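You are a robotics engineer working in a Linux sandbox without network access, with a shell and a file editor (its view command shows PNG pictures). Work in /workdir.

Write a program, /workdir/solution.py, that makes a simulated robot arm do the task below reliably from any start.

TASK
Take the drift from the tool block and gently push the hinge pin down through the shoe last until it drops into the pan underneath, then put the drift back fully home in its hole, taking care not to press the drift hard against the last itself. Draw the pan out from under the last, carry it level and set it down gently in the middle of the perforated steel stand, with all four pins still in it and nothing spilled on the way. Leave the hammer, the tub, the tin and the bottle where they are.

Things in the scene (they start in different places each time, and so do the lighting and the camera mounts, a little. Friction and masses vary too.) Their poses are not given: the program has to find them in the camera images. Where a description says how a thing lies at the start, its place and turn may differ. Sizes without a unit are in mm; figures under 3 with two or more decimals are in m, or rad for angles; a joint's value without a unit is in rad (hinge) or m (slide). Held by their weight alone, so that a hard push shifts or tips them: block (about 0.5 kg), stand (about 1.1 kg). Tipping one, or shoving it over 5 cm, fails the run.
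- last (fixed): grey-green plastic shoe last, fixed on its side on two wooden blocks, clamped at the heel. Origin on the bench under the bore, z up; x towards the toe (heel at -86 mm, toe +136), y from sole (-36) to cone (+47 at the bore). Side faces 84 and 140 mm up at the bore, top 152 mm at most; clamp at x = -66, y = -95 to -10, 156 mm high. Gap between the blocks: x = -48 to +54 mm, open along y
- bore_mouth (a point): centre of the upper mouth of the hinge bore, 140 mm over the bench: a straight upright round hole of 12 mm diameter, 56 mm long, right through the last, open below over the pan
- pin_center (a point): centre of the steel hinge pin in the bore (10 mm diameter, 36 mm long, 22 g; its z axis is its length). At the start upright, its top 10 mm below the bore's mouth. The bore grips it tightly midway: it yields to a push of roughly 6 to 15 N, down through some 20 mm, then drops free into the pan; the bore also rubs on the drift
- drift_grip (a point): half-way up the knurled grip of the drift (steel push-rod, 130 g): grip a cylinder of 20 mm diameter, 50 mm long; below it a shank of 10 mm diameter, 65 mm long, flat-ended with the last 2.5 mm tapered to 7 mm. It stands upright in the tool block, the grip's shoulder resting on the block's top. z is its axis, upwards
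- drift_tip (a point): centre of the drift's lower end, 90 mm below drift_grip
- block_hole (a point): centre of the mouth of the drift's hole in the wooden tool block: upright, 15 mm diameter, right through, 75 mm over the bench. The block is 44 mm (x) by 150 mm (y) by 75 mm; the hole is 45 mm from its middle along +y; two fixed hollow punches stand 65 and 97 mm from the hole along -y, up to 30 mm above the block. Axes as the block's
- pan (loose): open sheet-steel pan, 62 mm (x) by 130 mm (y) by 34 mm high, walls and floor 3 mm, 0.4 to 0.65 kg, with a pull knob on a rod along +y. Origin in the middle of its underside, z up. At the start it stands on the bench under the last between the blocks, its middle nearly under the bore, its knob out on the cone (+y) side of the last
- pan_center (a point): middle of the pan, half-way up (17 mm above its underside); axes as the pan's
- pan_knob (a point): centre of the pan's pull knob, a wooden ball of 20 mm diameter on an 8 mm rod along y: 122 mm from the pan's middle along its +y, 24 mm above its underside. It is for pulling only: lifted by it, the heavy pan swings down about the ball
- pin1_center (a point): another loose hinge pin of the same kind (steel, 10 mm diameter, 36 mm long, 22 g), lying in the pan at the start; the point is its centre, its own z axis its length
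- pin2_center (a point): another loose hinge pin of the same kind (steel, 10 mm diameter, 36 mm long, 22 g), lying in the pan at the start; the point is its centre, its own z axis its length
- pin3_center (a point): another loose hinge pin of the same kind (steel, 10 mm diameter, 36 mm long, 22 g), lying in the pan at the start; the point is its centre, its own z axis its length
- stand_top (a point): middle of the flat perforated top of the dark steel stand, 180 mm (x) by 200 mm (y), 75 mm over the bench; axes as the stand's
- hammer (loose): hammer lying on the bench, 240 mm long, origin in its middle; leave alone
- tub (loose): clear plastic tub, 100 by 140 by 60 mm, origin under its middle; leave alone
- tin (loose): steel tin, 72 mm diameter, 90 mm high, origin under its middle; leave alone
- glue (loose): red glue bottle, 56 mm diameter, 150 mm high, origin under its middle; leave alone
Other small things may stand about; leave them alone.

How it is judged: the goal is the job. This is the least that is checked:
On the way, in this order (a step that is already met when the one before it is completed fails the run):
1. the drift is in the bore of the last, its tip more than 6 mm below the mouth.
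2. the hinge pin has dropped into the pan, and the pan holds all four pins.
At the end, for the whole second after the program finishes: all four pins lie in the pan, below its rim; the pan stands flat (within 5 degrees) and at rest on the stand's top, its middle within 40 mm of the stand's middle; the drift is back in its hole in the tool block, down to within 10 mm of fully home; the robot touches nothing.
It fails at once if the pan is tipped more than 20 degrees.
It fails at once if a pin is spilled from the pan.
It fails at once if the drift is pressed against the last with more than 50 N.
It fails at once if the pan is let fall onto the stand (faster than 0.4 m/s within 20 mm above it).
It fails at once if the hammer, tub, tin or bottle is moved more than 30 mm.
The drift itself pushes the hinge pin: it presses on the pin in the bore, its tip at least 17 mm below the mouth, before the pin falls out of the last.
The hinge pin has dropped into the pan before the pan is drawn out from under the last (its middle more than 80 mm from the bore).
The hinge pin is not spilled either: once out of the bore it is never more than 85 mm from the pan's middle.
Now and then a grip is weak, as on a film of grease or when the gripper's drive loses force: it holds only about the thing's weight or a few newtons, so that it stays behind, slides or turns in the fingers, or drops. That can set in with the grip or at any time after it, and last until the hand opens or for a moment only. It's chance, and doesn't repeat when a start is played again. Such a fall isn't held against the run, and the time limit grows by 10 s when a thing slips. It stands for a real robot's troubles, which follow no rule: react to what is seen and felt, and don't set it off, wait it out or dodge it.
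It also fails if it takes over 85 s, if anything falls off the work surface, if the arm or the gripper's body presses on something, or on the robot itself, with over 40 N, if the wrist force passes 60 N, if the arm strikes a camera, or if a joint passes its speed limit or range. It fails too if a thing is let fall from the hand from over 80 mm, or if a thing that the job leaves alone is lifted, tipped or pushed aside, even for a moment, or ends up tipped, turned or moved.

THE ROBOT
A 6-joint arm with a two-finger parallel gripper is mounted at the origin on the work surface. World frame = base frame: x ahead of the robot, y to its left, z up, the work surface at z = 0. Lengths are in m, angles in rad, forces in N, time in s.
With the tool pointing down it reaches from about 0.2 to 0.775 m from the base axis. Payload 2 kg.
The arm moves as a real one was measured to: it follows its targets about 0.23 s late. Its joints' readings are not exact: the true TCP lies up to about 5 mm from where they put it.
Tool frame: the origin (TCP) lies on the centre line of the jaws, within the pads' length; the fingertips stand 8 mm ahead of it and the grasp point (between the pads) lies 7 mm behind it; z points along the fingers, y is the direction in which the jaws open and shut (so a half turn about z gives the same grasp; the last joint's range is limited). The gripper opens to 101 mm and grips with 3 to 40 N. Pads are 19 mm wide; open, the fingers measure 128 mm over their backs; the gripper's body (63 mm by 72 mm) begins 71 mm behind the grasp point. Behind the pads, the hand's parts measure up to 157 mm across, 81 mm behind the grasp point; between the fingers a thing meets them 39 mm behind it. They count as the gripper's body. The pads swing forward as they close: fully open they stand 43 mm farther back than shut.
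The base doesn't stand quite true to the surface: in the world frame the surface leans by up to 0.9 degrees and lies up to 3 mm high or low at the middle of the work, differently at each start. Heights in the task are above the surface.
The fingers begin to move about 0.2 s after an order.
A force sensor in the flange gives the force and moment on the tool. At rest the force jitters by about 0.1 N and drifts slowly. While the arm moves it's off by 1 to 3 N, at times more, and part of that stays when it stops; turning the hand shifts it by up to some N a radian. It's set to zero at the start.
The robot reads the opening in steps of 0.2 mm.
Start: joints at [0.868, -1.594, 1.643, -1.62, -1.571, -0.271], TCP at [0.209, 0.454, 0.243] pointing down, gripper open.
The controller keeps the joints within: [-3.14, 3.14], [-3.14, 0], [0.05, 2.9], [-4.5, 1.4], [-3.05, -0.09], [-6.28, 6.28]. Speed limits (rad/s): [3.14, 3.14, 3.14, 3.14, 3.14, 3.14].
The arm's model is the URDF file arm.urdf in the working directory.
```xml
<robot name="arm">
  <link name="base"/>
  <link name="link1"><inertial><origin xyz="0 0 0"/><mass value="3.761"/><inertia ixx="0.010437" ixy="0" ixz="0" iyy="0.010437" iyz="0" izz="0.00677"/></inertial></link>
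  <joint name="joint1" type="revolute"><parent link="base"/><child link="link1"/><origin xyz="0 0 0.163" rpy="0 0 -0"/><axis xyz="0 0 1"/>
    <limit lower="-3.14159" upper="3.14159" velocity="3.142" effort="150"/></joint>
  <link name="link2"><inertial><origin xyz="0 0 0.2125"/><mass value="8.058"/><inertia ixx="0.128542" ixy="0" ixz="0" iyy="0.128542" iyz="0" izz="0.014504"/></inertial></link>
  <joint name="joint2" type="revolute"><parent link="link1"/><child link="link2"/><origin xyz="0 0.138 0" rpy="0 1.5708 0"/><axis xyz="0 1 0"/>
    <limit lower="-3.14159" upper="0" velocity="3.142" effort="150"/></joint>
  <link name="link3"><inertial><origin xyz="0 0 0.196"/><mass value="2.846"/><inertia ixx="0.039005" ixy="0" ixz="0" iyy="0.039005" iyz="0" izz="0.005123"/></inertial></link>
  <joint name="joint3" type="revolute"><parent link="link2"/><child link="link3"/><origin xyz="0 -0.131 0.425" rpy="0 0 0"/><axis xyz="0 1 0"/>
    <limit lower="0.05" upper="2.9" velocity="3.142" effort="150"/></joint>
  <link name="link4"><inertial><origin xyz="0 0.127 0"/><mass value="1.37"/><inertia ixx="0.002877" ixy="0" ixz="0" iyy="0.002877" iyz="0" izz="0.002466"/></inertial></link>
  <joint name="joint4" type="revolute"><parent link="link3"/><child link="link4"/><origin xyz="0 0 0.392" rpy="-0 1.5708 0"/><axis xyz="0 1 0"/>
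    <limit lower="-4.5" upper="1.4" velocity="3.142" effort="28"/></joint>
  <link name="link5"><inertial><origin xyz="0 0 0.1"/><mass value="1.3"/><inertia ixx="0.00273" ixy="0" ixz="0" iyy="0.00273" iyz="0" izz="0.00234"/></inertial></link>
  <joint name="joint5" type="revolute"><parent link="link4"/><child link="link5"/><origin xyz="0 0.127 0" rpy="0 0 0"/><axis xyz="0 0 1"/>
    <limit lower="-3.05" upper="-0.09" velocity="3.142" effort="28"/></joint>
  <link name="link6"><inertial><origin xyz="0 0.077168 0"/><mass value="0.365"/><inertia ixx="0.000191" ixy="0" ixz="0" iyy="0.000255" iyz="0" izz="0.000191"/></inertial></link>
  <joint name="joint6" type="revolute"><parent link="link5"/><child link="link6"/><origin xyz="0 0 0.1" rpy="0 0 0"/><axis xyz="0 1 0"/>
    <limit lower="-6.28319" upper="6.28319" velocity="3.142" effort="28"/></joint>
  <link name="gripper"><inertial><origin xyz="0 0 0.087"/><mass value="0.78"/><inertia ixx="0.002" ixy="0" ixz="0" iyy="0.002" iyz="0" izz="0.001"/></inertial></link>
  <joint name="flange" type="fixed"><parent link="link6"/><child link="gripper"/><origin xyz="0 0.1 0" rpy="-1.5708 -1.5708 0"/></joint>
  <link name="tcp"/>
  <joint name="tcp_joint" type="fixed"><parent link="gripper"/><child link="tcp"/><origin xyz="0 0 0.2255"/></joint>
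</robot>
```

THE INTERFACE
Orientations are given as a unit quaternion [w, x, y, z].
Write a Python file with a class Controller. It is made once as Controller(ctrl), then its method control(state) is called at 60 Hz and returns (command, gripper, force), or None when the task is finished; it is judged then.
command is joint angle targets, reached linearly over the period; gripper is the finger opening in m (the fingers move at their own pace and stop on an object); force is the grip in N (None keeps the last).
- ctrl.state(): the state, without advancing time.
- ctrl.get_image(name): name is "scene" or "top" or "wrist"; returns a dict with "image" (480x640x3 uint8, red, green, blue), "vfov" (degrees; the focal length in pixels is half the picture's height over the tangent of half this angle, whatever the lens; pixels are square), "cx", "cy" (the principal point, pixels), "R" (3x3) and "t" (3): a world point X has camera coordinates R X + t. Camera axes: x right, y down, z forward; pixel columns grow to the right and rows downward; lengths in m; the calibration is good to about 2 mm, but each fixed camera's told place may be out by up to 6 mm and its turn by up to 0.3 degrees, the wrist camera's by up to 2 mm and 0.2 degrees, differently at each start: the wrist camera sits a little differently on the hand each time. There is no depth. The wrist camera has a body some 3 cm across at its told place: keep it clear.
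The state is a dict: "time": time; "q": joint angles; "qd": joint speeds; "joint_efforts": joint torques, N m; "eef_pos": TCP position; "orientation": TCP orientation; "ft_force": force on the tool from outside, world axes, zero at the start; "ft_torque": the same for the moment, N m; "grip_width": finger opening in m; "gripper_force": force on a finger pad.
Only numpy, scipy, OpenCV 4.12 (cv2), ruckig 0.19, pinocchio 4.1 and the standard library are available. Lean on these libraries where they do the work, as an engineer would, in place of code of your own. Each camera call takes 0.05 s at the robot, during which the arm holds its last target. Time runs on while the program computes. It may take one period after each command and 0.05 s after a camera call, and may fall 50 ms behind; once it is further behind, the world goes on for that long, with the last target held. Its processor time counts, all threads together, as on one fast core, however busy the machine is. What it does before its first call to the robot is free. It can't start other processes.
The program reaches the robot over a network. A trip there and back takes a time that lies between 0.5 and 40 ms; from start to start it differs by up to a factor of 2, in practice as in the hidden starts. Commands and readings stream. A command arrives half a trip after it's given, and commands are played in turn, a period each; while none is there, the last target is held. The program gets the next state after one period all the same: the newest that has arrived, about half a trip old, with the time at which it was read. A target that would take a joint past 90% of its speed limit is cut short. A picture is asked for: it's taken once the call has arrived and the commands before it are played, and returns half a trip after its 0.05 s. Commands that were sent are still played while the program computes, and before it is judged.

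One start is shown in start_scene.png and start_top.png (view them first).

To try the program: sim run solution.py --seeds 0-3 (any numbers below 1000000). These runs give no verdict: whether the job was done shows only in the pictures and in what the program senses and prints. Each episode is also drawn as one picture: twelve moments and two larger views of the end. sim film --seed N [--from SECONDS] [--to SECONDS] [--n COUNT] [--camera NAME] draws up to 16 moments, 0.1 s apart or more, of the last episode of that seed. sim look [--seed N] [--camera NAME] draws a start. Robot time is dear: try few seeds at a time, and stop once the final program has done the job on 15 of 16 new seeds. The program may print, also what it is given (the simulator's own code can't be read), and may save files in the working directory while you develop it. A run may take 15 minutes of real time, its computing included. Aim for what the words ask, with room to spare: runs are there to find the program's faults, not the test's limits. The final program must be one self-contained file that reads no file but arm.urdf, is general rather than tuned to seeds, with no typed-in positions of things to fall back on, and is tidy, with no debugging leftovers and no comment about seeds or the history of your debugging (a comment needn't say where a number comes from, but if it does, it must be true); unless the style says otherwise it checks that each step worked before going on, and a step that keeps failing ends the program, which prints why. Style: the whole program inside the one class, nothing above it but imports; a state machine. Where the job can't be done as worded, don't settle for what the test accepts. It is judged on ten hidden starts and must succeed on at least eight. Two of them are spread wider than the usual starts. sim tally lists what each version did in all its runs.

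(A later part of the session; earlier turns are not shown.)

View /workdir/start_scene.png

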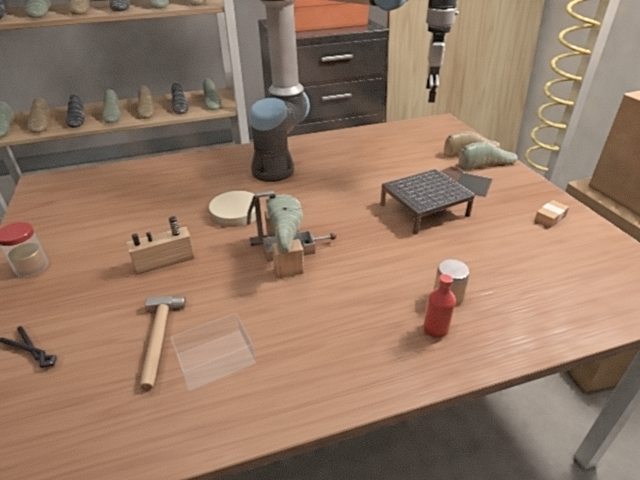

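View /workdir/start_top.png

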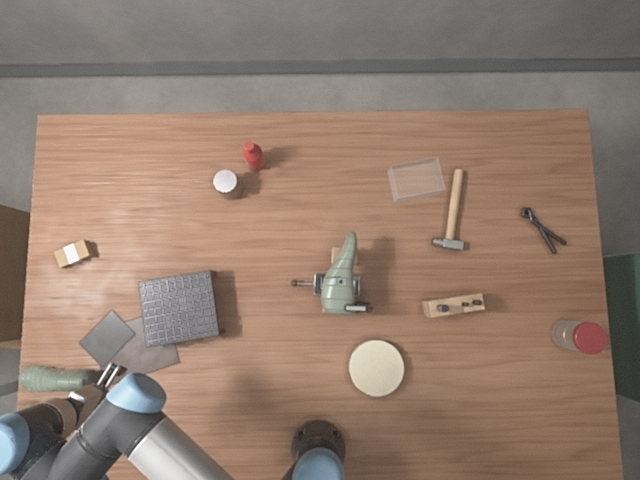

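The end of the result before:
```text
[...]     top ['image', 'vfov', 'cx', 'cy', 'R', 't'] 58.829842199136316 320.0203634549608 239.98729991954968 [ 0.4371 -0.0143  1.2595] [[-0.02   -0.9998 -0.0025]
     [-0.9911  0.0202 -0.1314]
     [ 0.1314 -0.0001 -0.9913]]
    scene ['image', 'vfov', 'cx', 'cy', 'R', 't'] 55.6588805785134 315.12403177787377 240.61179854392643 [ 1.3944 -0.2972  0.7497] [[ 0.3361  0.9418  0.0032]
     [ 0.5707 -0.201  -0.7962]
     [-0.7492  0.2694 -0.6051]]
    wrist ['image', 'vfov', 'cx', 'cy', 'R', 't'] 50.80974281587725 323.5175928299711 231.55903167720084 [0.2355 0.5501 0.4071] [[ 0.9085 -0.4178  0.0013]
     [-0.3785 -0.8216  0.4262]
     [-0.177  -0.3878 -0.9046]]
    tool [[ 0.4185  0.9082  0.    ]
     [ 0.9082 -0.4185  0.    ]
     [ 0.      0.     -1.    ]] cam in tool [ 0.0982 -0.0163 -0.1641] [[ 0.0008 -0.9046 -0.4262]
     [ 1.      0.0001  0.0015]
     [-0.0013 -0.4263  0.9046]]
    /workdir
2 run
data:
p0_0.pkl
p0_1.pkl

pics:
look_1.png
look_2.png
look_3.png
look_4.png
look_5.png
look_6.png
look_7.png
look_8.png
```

```bash
cd /workdir; cat > dev/u.py <<'E'
import numpy as np, cv2, pickle
def K(c):
    f=240/np.tan(np.radians(c['vfov'])/2); return np.array([[f,0,c['cx']],[0,f,c['cy']],[0,0,1]])
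def ortho(c,z,x0,x1,y0,y1,res):
    # rows: x from x1 down, cols: y from y1 down
    R=np.array(c['R']);t=np.array(c['t'])
    A=np.array([[0,-res,x1],[-res,0,y1],[0,0,z],[0,0,1]])
    H=K(c)@np.c_[R,t]@A
    return cv2.warpPerspective(c['image'],H,(int((y1-y0)/res),int((x1-x0)/res)),flags=cv2.INTER_CUBIC|cv2.WARP_INVERSE_MAP)
def save(n,im): cv2.imwrite(n,im[...,::-1])
E
python3 -c "
import sys;sys.path.insert(0,'dev')
from u import *
r=[]
for i in (0,1):
    d=pickle.load(open(f'data/p0_{i}.pkl','rb'))
    r.append(ortho(d['top'],.075,.25,.75,-.6,.6,.0007))
save('m.png',np.vstack(r))
"
```

View /workdir/m.png

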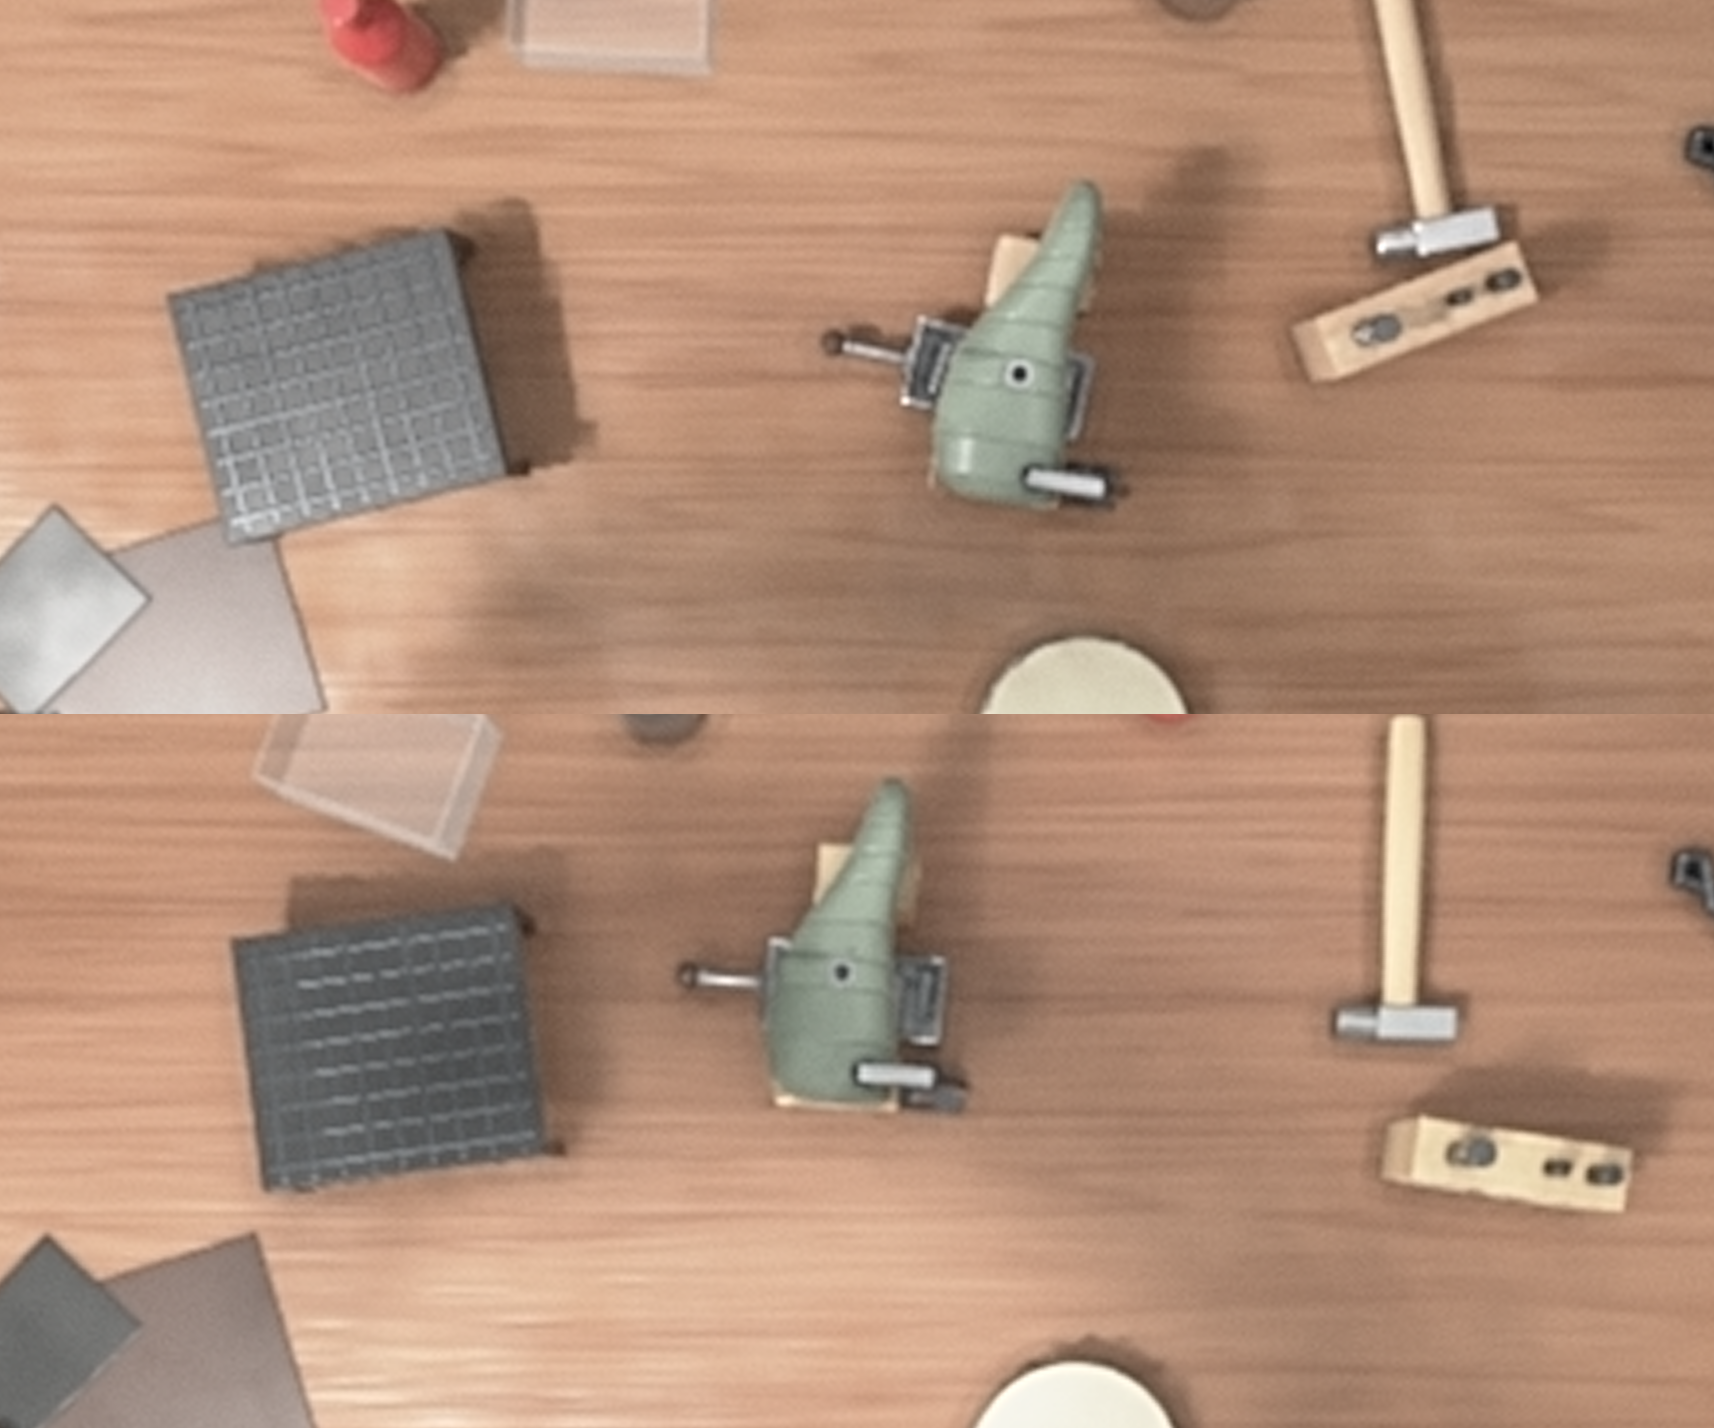

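```bash
cd /workdir; cat > dev/base.py <<'E'
import numpy as np, pickle, os, pinocchio as pin, ruckig
from scipy.spatial.transform import Rotation as Rot
class Base:
    def __init__(s, ctrl):
        s.c=ctrl; s.m=pin.buildModelFromUrdf('arm.urdf'); s.d=s.m.createData(); s.f=s.m.getFrameId('tcp')
        s.g=None; s.w=.1; s.F=20; s.log=[]; s.pics=[]
    def fk(s,q):
        pin.framesForwardKinematics(s.m,s.d,q); T=s.d.oMf[s.f]; return T.translation.copy(),T.rotation.copy()
    def aim(s,p,R):
        for _ in range(3):
            a,B=s.fk(s.q); J=pin.computeFrameJacobian(s.m,s.d,s.q,s.f,pin.LOCAL_WORLD_ALIGNED)
            s.q=s.q+np.linalg.solve(J,np.r_[p-a,pin.log3(R@B.T)])
        s.p,s.R=np.array(p),R
    def down(s,yaw):
        c,n=np.cos(yaw),np.sin(yaw); return np.array([[c,n,0],[n,-c,0],[0,0,-1.]])
    def move(s,p,R=None,v=.4,a=1.2):
        p=np.array(p,float);p0,R0=s.p,s.R; R=R0 if R is None else R; w=pin.log3(R@R0.T)
        L=max(np.linalg.norm(p-p0),.25*np.linalg.norm(w),1e-5)
        i=ruckig.InputParameter(1); i.target_position=[L]; i.max_velocity=[v]; i.max_acceleration=[a]; i.max_jerk=[8*a]
        tr=ruckig.Trajectory(1); ruckig.Ruckig(1).calculate(i,tr)
        for k in range(1,int(tr.duration*60)+2):
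            u=tr.at_time(min(k/60,tr.duration))[0][0]/L
            s.aim(p0+u*(p-p0),pin.exp3(u*w)@R0); yield
    def wait(s,t):
        for _ in range(int(t*60)): yield
    def snap(s,tag,n='wrist'):
        c=s.c.get_image(n); c['tag']=tag; c['state']=s.st; s.pics.append(c); print(tag,round(s.st['time'],2),s.st['eef_pos'].round(4),s.st['grip_width'],s.st['gripper_force'],s.st['ft_force'].round(2)); return c
    def control(s,st):
        s.st=st
        if s.g is None:
            s.q=np.array(st['q']); s.p,s.R=s.fk(s.q); s.g=s.run()
        try: next(s.g)
        except StopIteration:
            pickle.dump((s.pics,s.log),open('data/%s.pkl'%s.name,'wb')); return None
        s.log.append(np.r_[st['time'],s.p,st['eef_pos'],st['ft_force'],st['ft_torque'],st['grip_width'],st['gripper_force']])
        return s.q,s.w,s.F
E
cat dev/base.py > dev/p1.py; cat >> dev/p1.py <<'E'
class Controller(Base):
    name='p1'
    def run(s):
        s.snap('top','top'); s.snap('scene','scene')
        R=s.down(np.radians(78))
        def look(tag,p):
            yield from s.move(p,R); yield from s.wait(.6); s.snap(tag)
        yield from look('stand',[.48,.363,.30])
        yield from look('knob',[.514,.02,.20])
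        yield from look('knob2',[.514,.02,.09])
        yield from s.move([.514,.02,.22])
        yield from look('bore',[.486,-.109,.22])
        yield from look('bore2',[.486-.02,-.109-.09,.2])
        yield from look('drift2',[.5167-.02,-.355-.09,.2])
        s.w=.06
        yield from look('drift',[.5167,-.355,.2])
        yield from look('drift3',[.5167,-.355,.145])
        s.w=0.02; yield from s.wait(1.2); s.snap('w20')
        s.w=0.0; yield from s.wait(1.); s.snap('w0')
        s.w=.06; yield from s.wait(1.)
        yield from look('drift4',[.5167,-.355,.098])
        s.w=0;s.F=30; yield from s.wait(1.5); s.snap('gripped')
        yield from s.move([.5167,-.355,.27],v=.1)
        yield from s.wait(.6); s.snap('up'); s.snap('ups','scene')
        yield from look('over',[.486,-.109,.25])
        s.snap('overs','scene')
E
sim run dev/p1.py --seeds 0
cat > dev/sheet.py <<'E'
import sys;sys.path.insert(0,'dev')
from u import *
pics,log=pickle.load(open(sys.argv[1],'rb'))[:2]
sel=sys.argv[2:]
ims=[]
for c in pics:
    if sel and not any(c['tag'].startswith(x) for x in sel): continue
    im=c['image'].copy(); cv2.putText(im,c['tag']+' %.1f'%c['state']['time'],(5,20),0,.7,(255,255,0),2); ims.append(im)
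while len(ims)%3: ims.append(ims[0]*0)
save('m.png',np.vstack([np.hstack(ims[i:i+3]) for i in range(0,len(ims),3)]))
E
python3 dev/sheet.py data/p1.pkl stand knob bore drift w grip up over
```

View /workdir/m.png

```text
seed 0: ran (25.27 s)
  peaks (forces smoothed over 0.04 s; joint_speed as a share of its limit): {'wrist_N': 3.28, 'joint_speed': 0.28}
  printed:
    top 0.0 [0.2092 0.4541 0.243 ] 0.10088899999999999 0.0 [0. 0. 0.]
    scene 0.0 [0.2092 0.4541 0.243 ] 0.10088899999999999 0.0 [0. 0. 0.]
    stand 1.92 [0.4798 0.3631 0.3   ] 0.099957 0.0 [-2.23  0.5  -0.51]
    knob 3.95 [0.514  0.0202 0.2001] 0.099957 0.0 [-2.54  0.64 -0.37]
    knob2 5.37 [0.514  0.02   0.0902] 0.099957 0.0 [-2.28  0.11  0.44]
    bore 7.65 [ 0.486  -0.1089  0.22  ] 0.099957 0.0 [-1.84  0.51 -0.29]
    bore2 9.01 [ 0.466  -0.1989  0.2   ] 0.099957 0.0 [-2.48  0.69 -0.04]
    drift2 10.75 [ 0.4967 -0.4448  0.2   ] 0.099957 0.0 [-2.83  0.94 -0.02]
    drift 12.11 [ 0.5167 -0.3551  0.2   ] 0.059881 0.0 [-1.95 -0.27 -0.43]
    drift3 13.35 [ 0.5167 -0.355   0.1451] 0.059881 0.0 [-2.48  0.03  0.49]
    w20 14.61 [ 0.5167 -0.355   0.145 ] 0.020038 0.0 [-2.75  0.12  0.34]
    w0 15.67 [ 0.5167 -0.355   0.145 ] -0.0 0.0 [-2.8   0.1   0.14]
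    drift4 17.88 [ 0.5167 -0.355   0.0981] 0.059881 0.0 [-3.09  0.54 -0.36]
    gripped 19.45 [ 0.5168 -0.3551  0.0982] 0.018873 26.309085987741128 [-3.    0.35  2.19]
    up 22.05 [ 0.5167 -0.355   0.2698] 0.018873 26.209745098021813 [-2.52  0.58 -1.52]
    ups 22.05 [ 0.5167 -0.355   0.2698] 0.018873 26.209745098021813 [-2.52  0.58 -1.52]
    over 23.86 [ 0.486  -0.1091  0.2499] 0.018873 26.21080560827977 [-2.51 -0.55 -1.66]
    overs 23.86 [ 0.486  -0.1091  0.2499] 0.018873 26.21080560827977 [-2.51 -0.55 -1.66]
seed 0 drawn, picture: /workdir/pics/film_3_0.png
1 run
```

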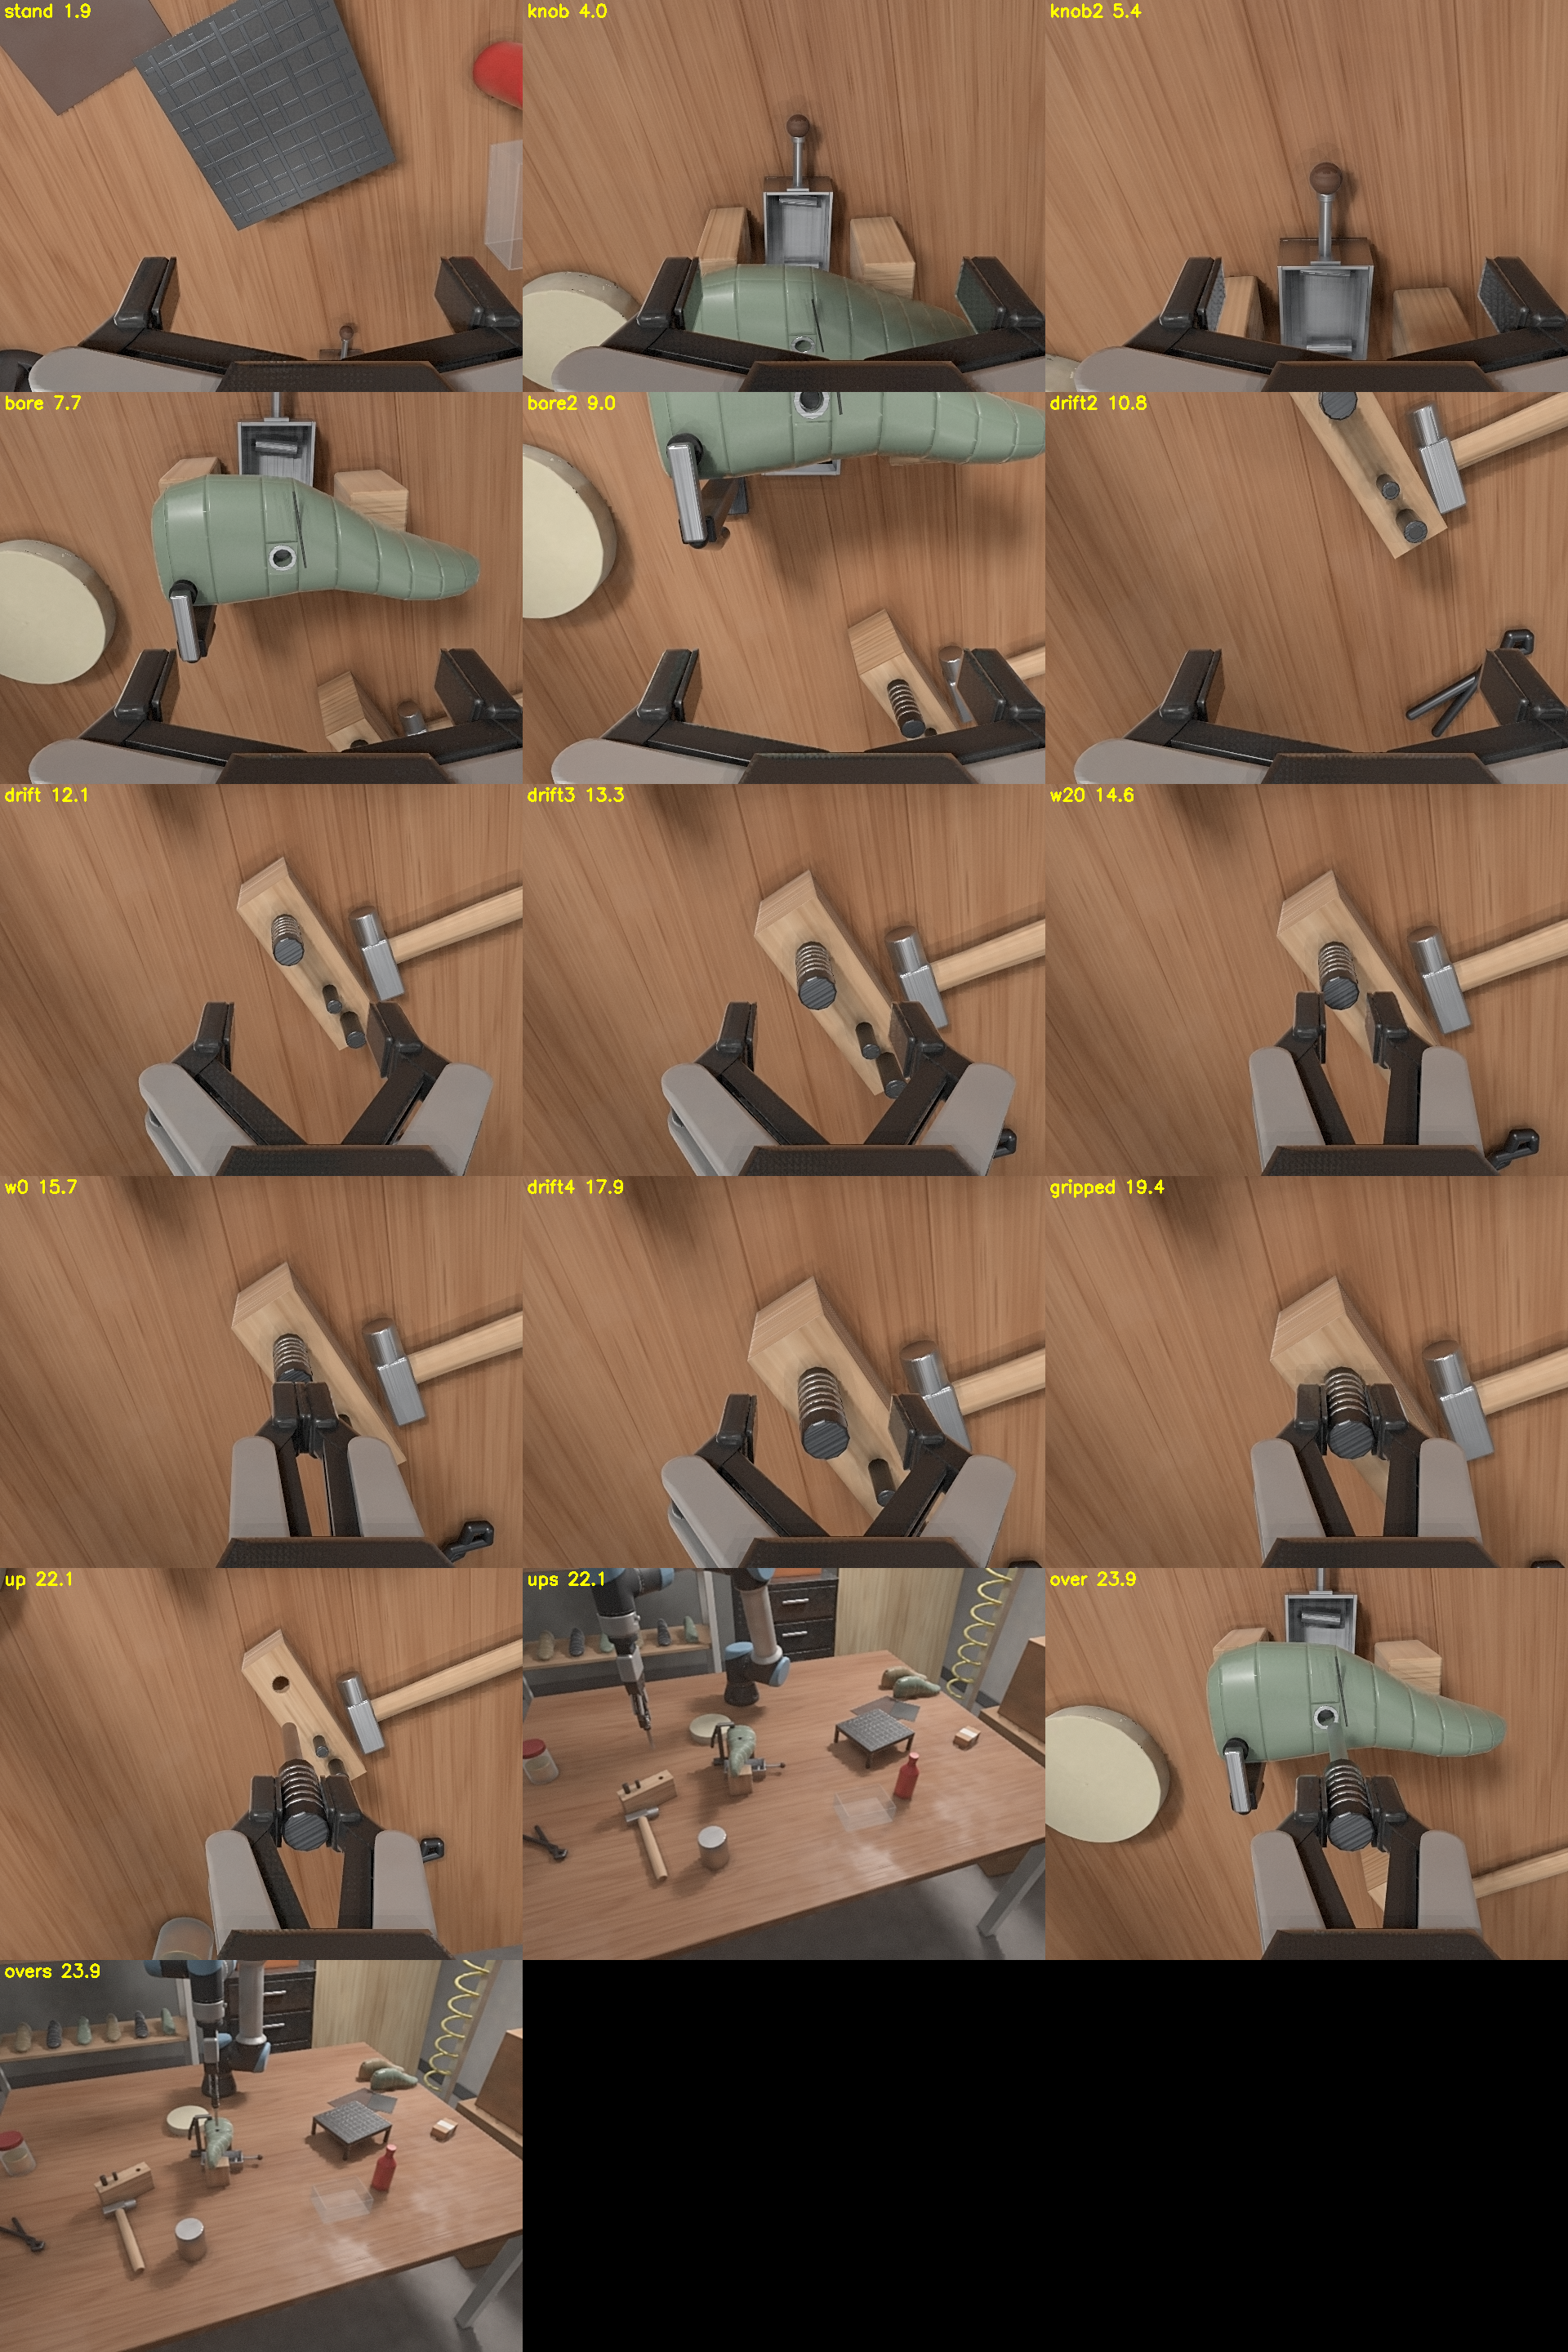

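```bash
cd /workdir; python3 -c "
import sys;sys.path.insert(0,'dev')
from u import *
pics,log=pickle.load(open('data/p1.pkl','rb'))
P={c['tag']:c for c in pics}
def cr(t,u,v,r=80): return cv2.resize(P[t]['image'][v-r:v+r,u-r:u+r],(640,640),interpolation=cv2.INTER_CUBIC)
save('m.png',np.vstack([np.hstack([cr('drift3',355,235),cr('up',355,200),cr('up',370,300)]),np.hstack([cr('over',350,210),cr('bore',345,205),cr('knob',340,210,110)])]))
L=np.array(log);np.set_printoptions(precision=4,suppress=True,linewidth=200)
print(L[(L[:,0]>17.8)&(L[:,0]<20.6)][::5][:,[0,3,6,7,8,9,10,11,12,13,14]])
print(L[(L[:,0]>13.3)&(L[:,0]<14.6)][::4][:,[0,13,14]].T)
"
```

View /workdir/m.png

```text
[[17.8167  0.098   0.0982 -3.192   0.3146 -0.1162  0.0232  0.1006  0.0007  0.0599  0.    ]
 [17.9667  0.098   0.098  -3.0121  0.286  -0.2824  0.023   0.081   0.0078  0.0599  0.    ]
 [18.05    0.098   0.098  -2.7384  0.4524 -0.14    0.0171  0.0876  0.0114  0.0599  0.    ]
 [18.1333  0.098   0.098  -2.8202  0.5672  0.1063  0.0131  0.0898  0.0084  0.0599  0.    ]
 [18.2167  0.098   0.098  -2.6367  0.3291 -0.4274  0.0088  0.0929  0.0131  0.0538  0.    ]
 [18.3     0.098   0.098  -2.3675  0.2965 -0.3357  0.0181  0.0833  0.0199  0.0433  0.    ]
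 [18.3833  0.098   0.098  -2.4941  0.9674 -0.4065  0.01    0.0854  0.0105  0.0329  0.    ]
 [18.4667  0.098   0.098  -2.6103  0.3416 -0.3582  0.0429  0.1004  0.0043  0.0221  0.2211]
 [18.55    0.098   0.0982 -2.6346  0.5143  1.8476  0.007   0.0728  0.0068  0.0189 26.3037]
 [18.6333  0.098   0.0982 -2.5865  0.1409  1.5216  0.014   0.0898  0.0139  0.0189 26.309 ]
 [18.7167  0.098   0.0982 -2.8205  0.3788  2.0491  0.0099  0.0804  0.0102  0.0189 26.3088]
 [18.8     0.098   0.0982 -2.7972  0.2928  1.4517  0.0097  0.0799  0.0162  0.0189 26.3091]
 [18.8833  0.098   0.0982 -2.5379  0.3181  2.1583  0.0043  0.0833  0.0073  0.0189 26.3089]
 [18.9667  0.098   0.0982 -3.1292  0.6736  1.9745  0.0211  0.0837  0.0099  0.0189 26.3088]
 [19.05    0.098   0.0982 -2.4724  0.2274  2.0503  0.0111  0.0915  0.0061  0.0189 26.3088]
 [19.1333  0.098   0.0982 -2.4792  0.3873  2.0052  0.0166  0.0716  0.0007  0.0189 26.3088]
 [19.2167  0.098   0.0982 -2.6406  0.5655  1.8645  0.003   0.0786  0.0095  0.0189 26.3087]
 [19.3     0.098   0.0982 -2.9878  0.3029  2.0296  0.0142  0.0806  0.0231  0.0189 26.3091]
 [19.3833  0.098   0.0982 -2.9032  0.6859  2.2641  0.0045  0.0844  0.008   0.0189 26.309 ]
 [19.5333  0.0981  0.0982 -2.8432  0.3804  1.8164  0.0132  0.0874  0.0113  0.0189 26.3087]
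 [19.6167  0.1005  0.0982 -2.6611  0.3605  2.083   0.0143  0.0761  0.013   0.0189 26.3095]
 [19.7     0.1078  0.0983 -2.5839  0.2169 -2.0251  0.0249  0.0968  0.0182  0.0189 26.2053]
 [19.7833  0.1161  0.0999 -2.1725  0.3815 -1.9148  0.0108  0.0775  0.0033  0.0189 26.2042]
 [19.8667  0.1245  0.104  -3.0998 -0.6476 -2.8501  0.0292  0.0726  0.0088  0.0189 26.2058]
 [19.95    0.1328  0.1101 -2.9453 -0.5277 -1.7648  0.0224  0.0752  0.013   0.0189 26.2068]
 [20.0333  0.1411  0.1174 -2.614   0.1978 -2.1864  0.0334  0.0768  0.0098  0.0189 26.2072]
 [20.1167  0.1495  0.1251 -2.3605  0.0588 -1.9339  0.023   0.0668  0.0171  0.0189 26.2074]
 [20.2     0.1578  0.1332 -2.4808 -0.0937 -1.5566  0.0283  0.0818  0.0144  0.0189 26.2077]
 [20.2833  0.1661  0.1414 -2.7866 -0.4764 -1.3185  0.0167  0.0852 -0.0008  0.0189 26.2077]
 [20.3667  0.1745  0.1496 -2.946  -0.7532 -1.1801 -0.0015  0.0827  0.0082  0.0189 26.208 ]
 [20.45    0.1828  0.1579 -2.7929  0.9076 -2.2056  0.0293  0.0713  0.0012  0.0189 26.2079]
 [20.5333  0.1911  0.1663 -2.3553  0.0109 -1.6062  0.0072  0.0679  0.0054  0.0189 26.208 ]]
[[13.3167 13.4417 13.5083 13.575  13.6417 13.7083 13.775  13.8417 13.9083 13.975  14.0417 14.1083 14.175  14.2417 14.3083 14.375  14.4417 14.5083 14.575 ]
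 [ 0.0599  0.0599  0.0599  0.0599  0.058   0.0496  0.0412  0.0329  0.0242  0.02    0.02    0.02    0.02    0.02    0.02    0.02    0.02    0.02    0.02  ]
 [ 0.      0.      0.      0.      0.      0.      0.      0.      0.      0.      0.      0.      0.      0.      0.      0.      0.      0.      0.    ]]
```

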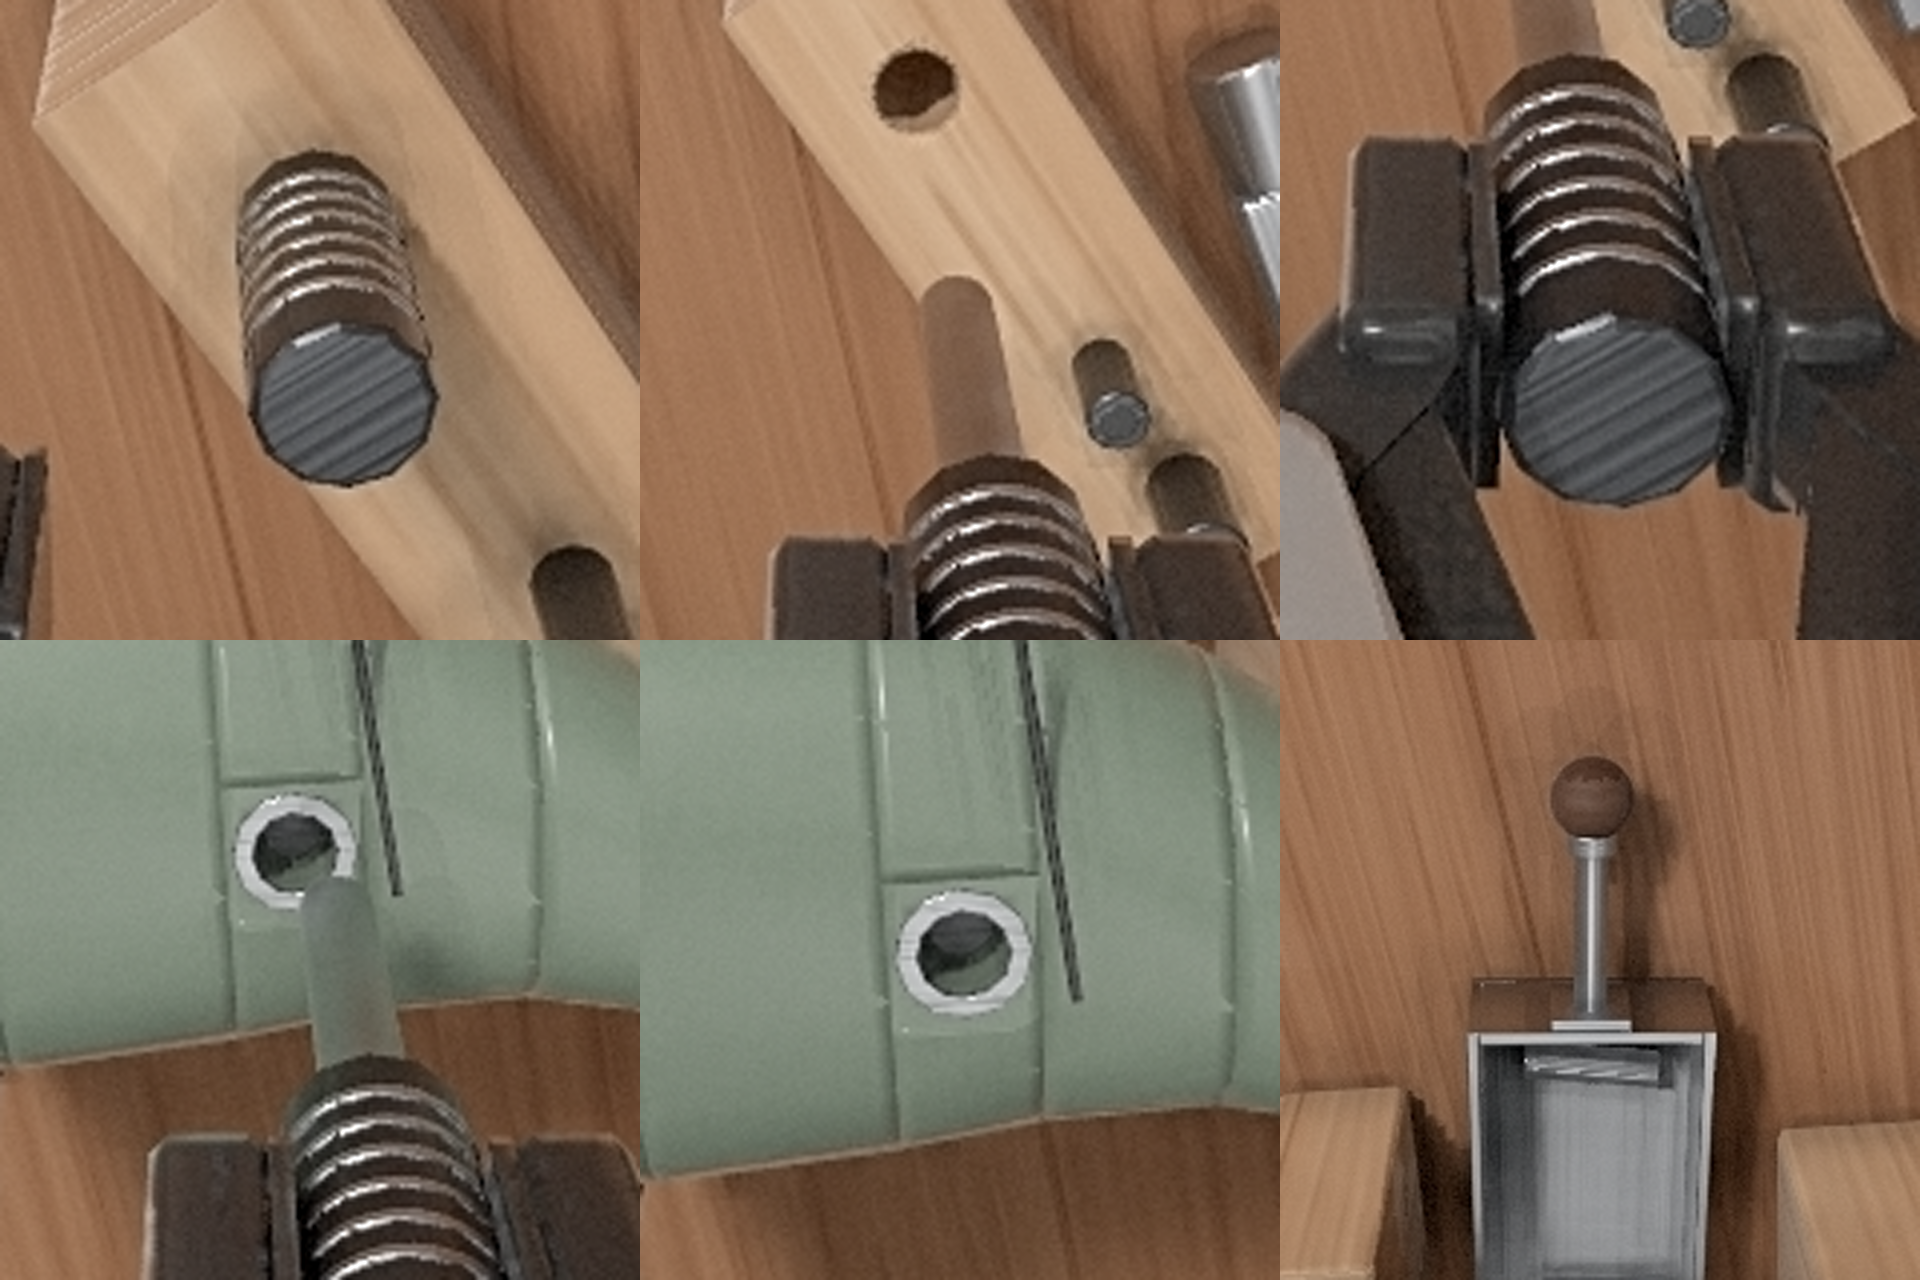

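```bash
cd /workdir; mkdir -p looks; time (for s in $(seq 0 47); do p=$(sim look --seed $s --camera top | awk '{print $2}'); mv $p looks/top_$s.png; done)
cat > dev/reg.py <<'E'
import sys;sys.path.insert(0,'dev')
from u import *
ref=pickle.load(open('data/p0_0.pkl','rb'))['top']; k=K(ref); R=np.array(ref['R']);t=np.array(ref['t']);C=-R.T@t
sift=cv2.SIFT_create(contrastThreshold=.008)
def feat(im):
    g=cv2.resize(cv2.cvtColor(im,cv2.COLOR_RGB2GRAY),None,fx=2,fy=2,interpolation=cv2.INTER_CUBIC)
    kp,d=sift.detectAndCompute(g,None); return (np.array([p.pt for p in kp])+.5)/2-.5,d
refs=[]
for i in (0,1):
    r=pickle.load(open(f'data/p0_{i}.pkl','rb'))['top']; R=np.array(r['R']);t=np.array(r['t']);C=-R.T@t
    p0,d0=feat(r['image']); ray=np.c_[p0,np.ones(len(p0))]@np.linalg.inv(k).T@R; X=C-ray*(C[2]/ray[:,2:]); m=(X[:,0]<.98)&(X[:,0]>0)&(abs(X[:,1])<.87)
    refs.append((X[m],d0[m],p0[m]))
out={}
for s in range(48):
    im=cv2.imread(f'looks/top_{s}.png')[...,::-1].copy(); p,d=feat(im); A=[];B=[]
    for X,d0,p0 in refs:
        for a,b in cv2.BFMatcher().knnMatch(d0,d,k=2):
            if a.distance<.85*b.distance and np.linalg.norm(p0[a.queryIdx]-p[a.trainIdx])<40: A.append(X[a.queryIdx]);B.append(p[a.trainIdx])
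    ok,rv,tv,inl=cv2.solvePnPRansac(np.array(A),np.array(B),k,None,reprojectionError=2.5,iterationsCount=2000)
    R=cv2.Rodrigues(rv)[0]; print(s,len(inl),(-R.T@tv).ravel().round(3),end='; ')
    out[s]=dict(ref,image=im,R=R,t=tv.ravel())
pickle.dump(out,open('data/tops.pkl','wb'))
ims=[ortho(out[s],.075,.15,.85,-.7,.7,.0036) for s in range(48)]
save('m.png',np.vstack([np.hstack(ims[i:i+5]) for i in range(0,45,5)]))
E
python3 dev/reg.py
```

View /workdir/m.png

```text
0 10519 [ 0.439 -0.036  1.239]; 1 2169 [ 0.438 -0.014  1.26 ]; 2 18 [ 0.403 -0.006  1.293]; 3 14 [ 0.472 -0.011  1.266]; 4 34 [ 0.438 -0.048  1.266]; 5 41 [0.483 0.024 1.268]; 6 19 [ 0.454 -0.113  1.399]; 7 11 [0.663 0.055 1.199]; 8 5 [ 0.378 -0.057  1.143]; 9 80 [ 0.451 -0.035  1.268]; 10 215 [ 0.49  -0.036  1.296]; 11 49 [ 0.379 -0.07   1.23 ]; 12 8 [0.453 0.045 1.27 ]; 13 22 [ 0.513 -0.07   1.263]; 14 7 [ 0.629 -0.069  1.217]; 15 9 [ 0.421 -0.103  1.221]; 16 7 [0.577 0.25  1.431]; 17 92 [0.442 0.021 1.252]; 18 10 [ 0.632 -0.003  1.206]; 19 8 [ 0.76  -0.409  1.212]; 20 13 [ 0.351 -0.016  1.372]; 21 12 [0.387 0.213 1.486]; 22 14 [ 0.437 -0.044  1.235]; 23 10 [ 0.429 -0.087  1.211]; 24 18 [ 0.398 -0.027  1.26 ]; 25 7 [ 0.423 -0.1    1.386]; 26 21 [ 0.536 -0.021  1.274]; 27 7 [ 4.670e-01 -1.000e-03  1.296e+00]; 28 14 [ 1.022 -1.541  1.059]; 29 17 [0.397 0.048 1.239]; 

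real	4m36.415s
user	0m3.417s
sys	0m1.256s
Traceback (most recent call last):
  File "/workdir/dev/reg.py", line 20, in <module>
    R=cv2.Rodrigues(rv)[0]; print(s,len(inl),(-R.T@tv).ravel().round(3),end='; ')
                                    ~~~^^^^^
TypeError: object of type 'NoneType' has no len()
```

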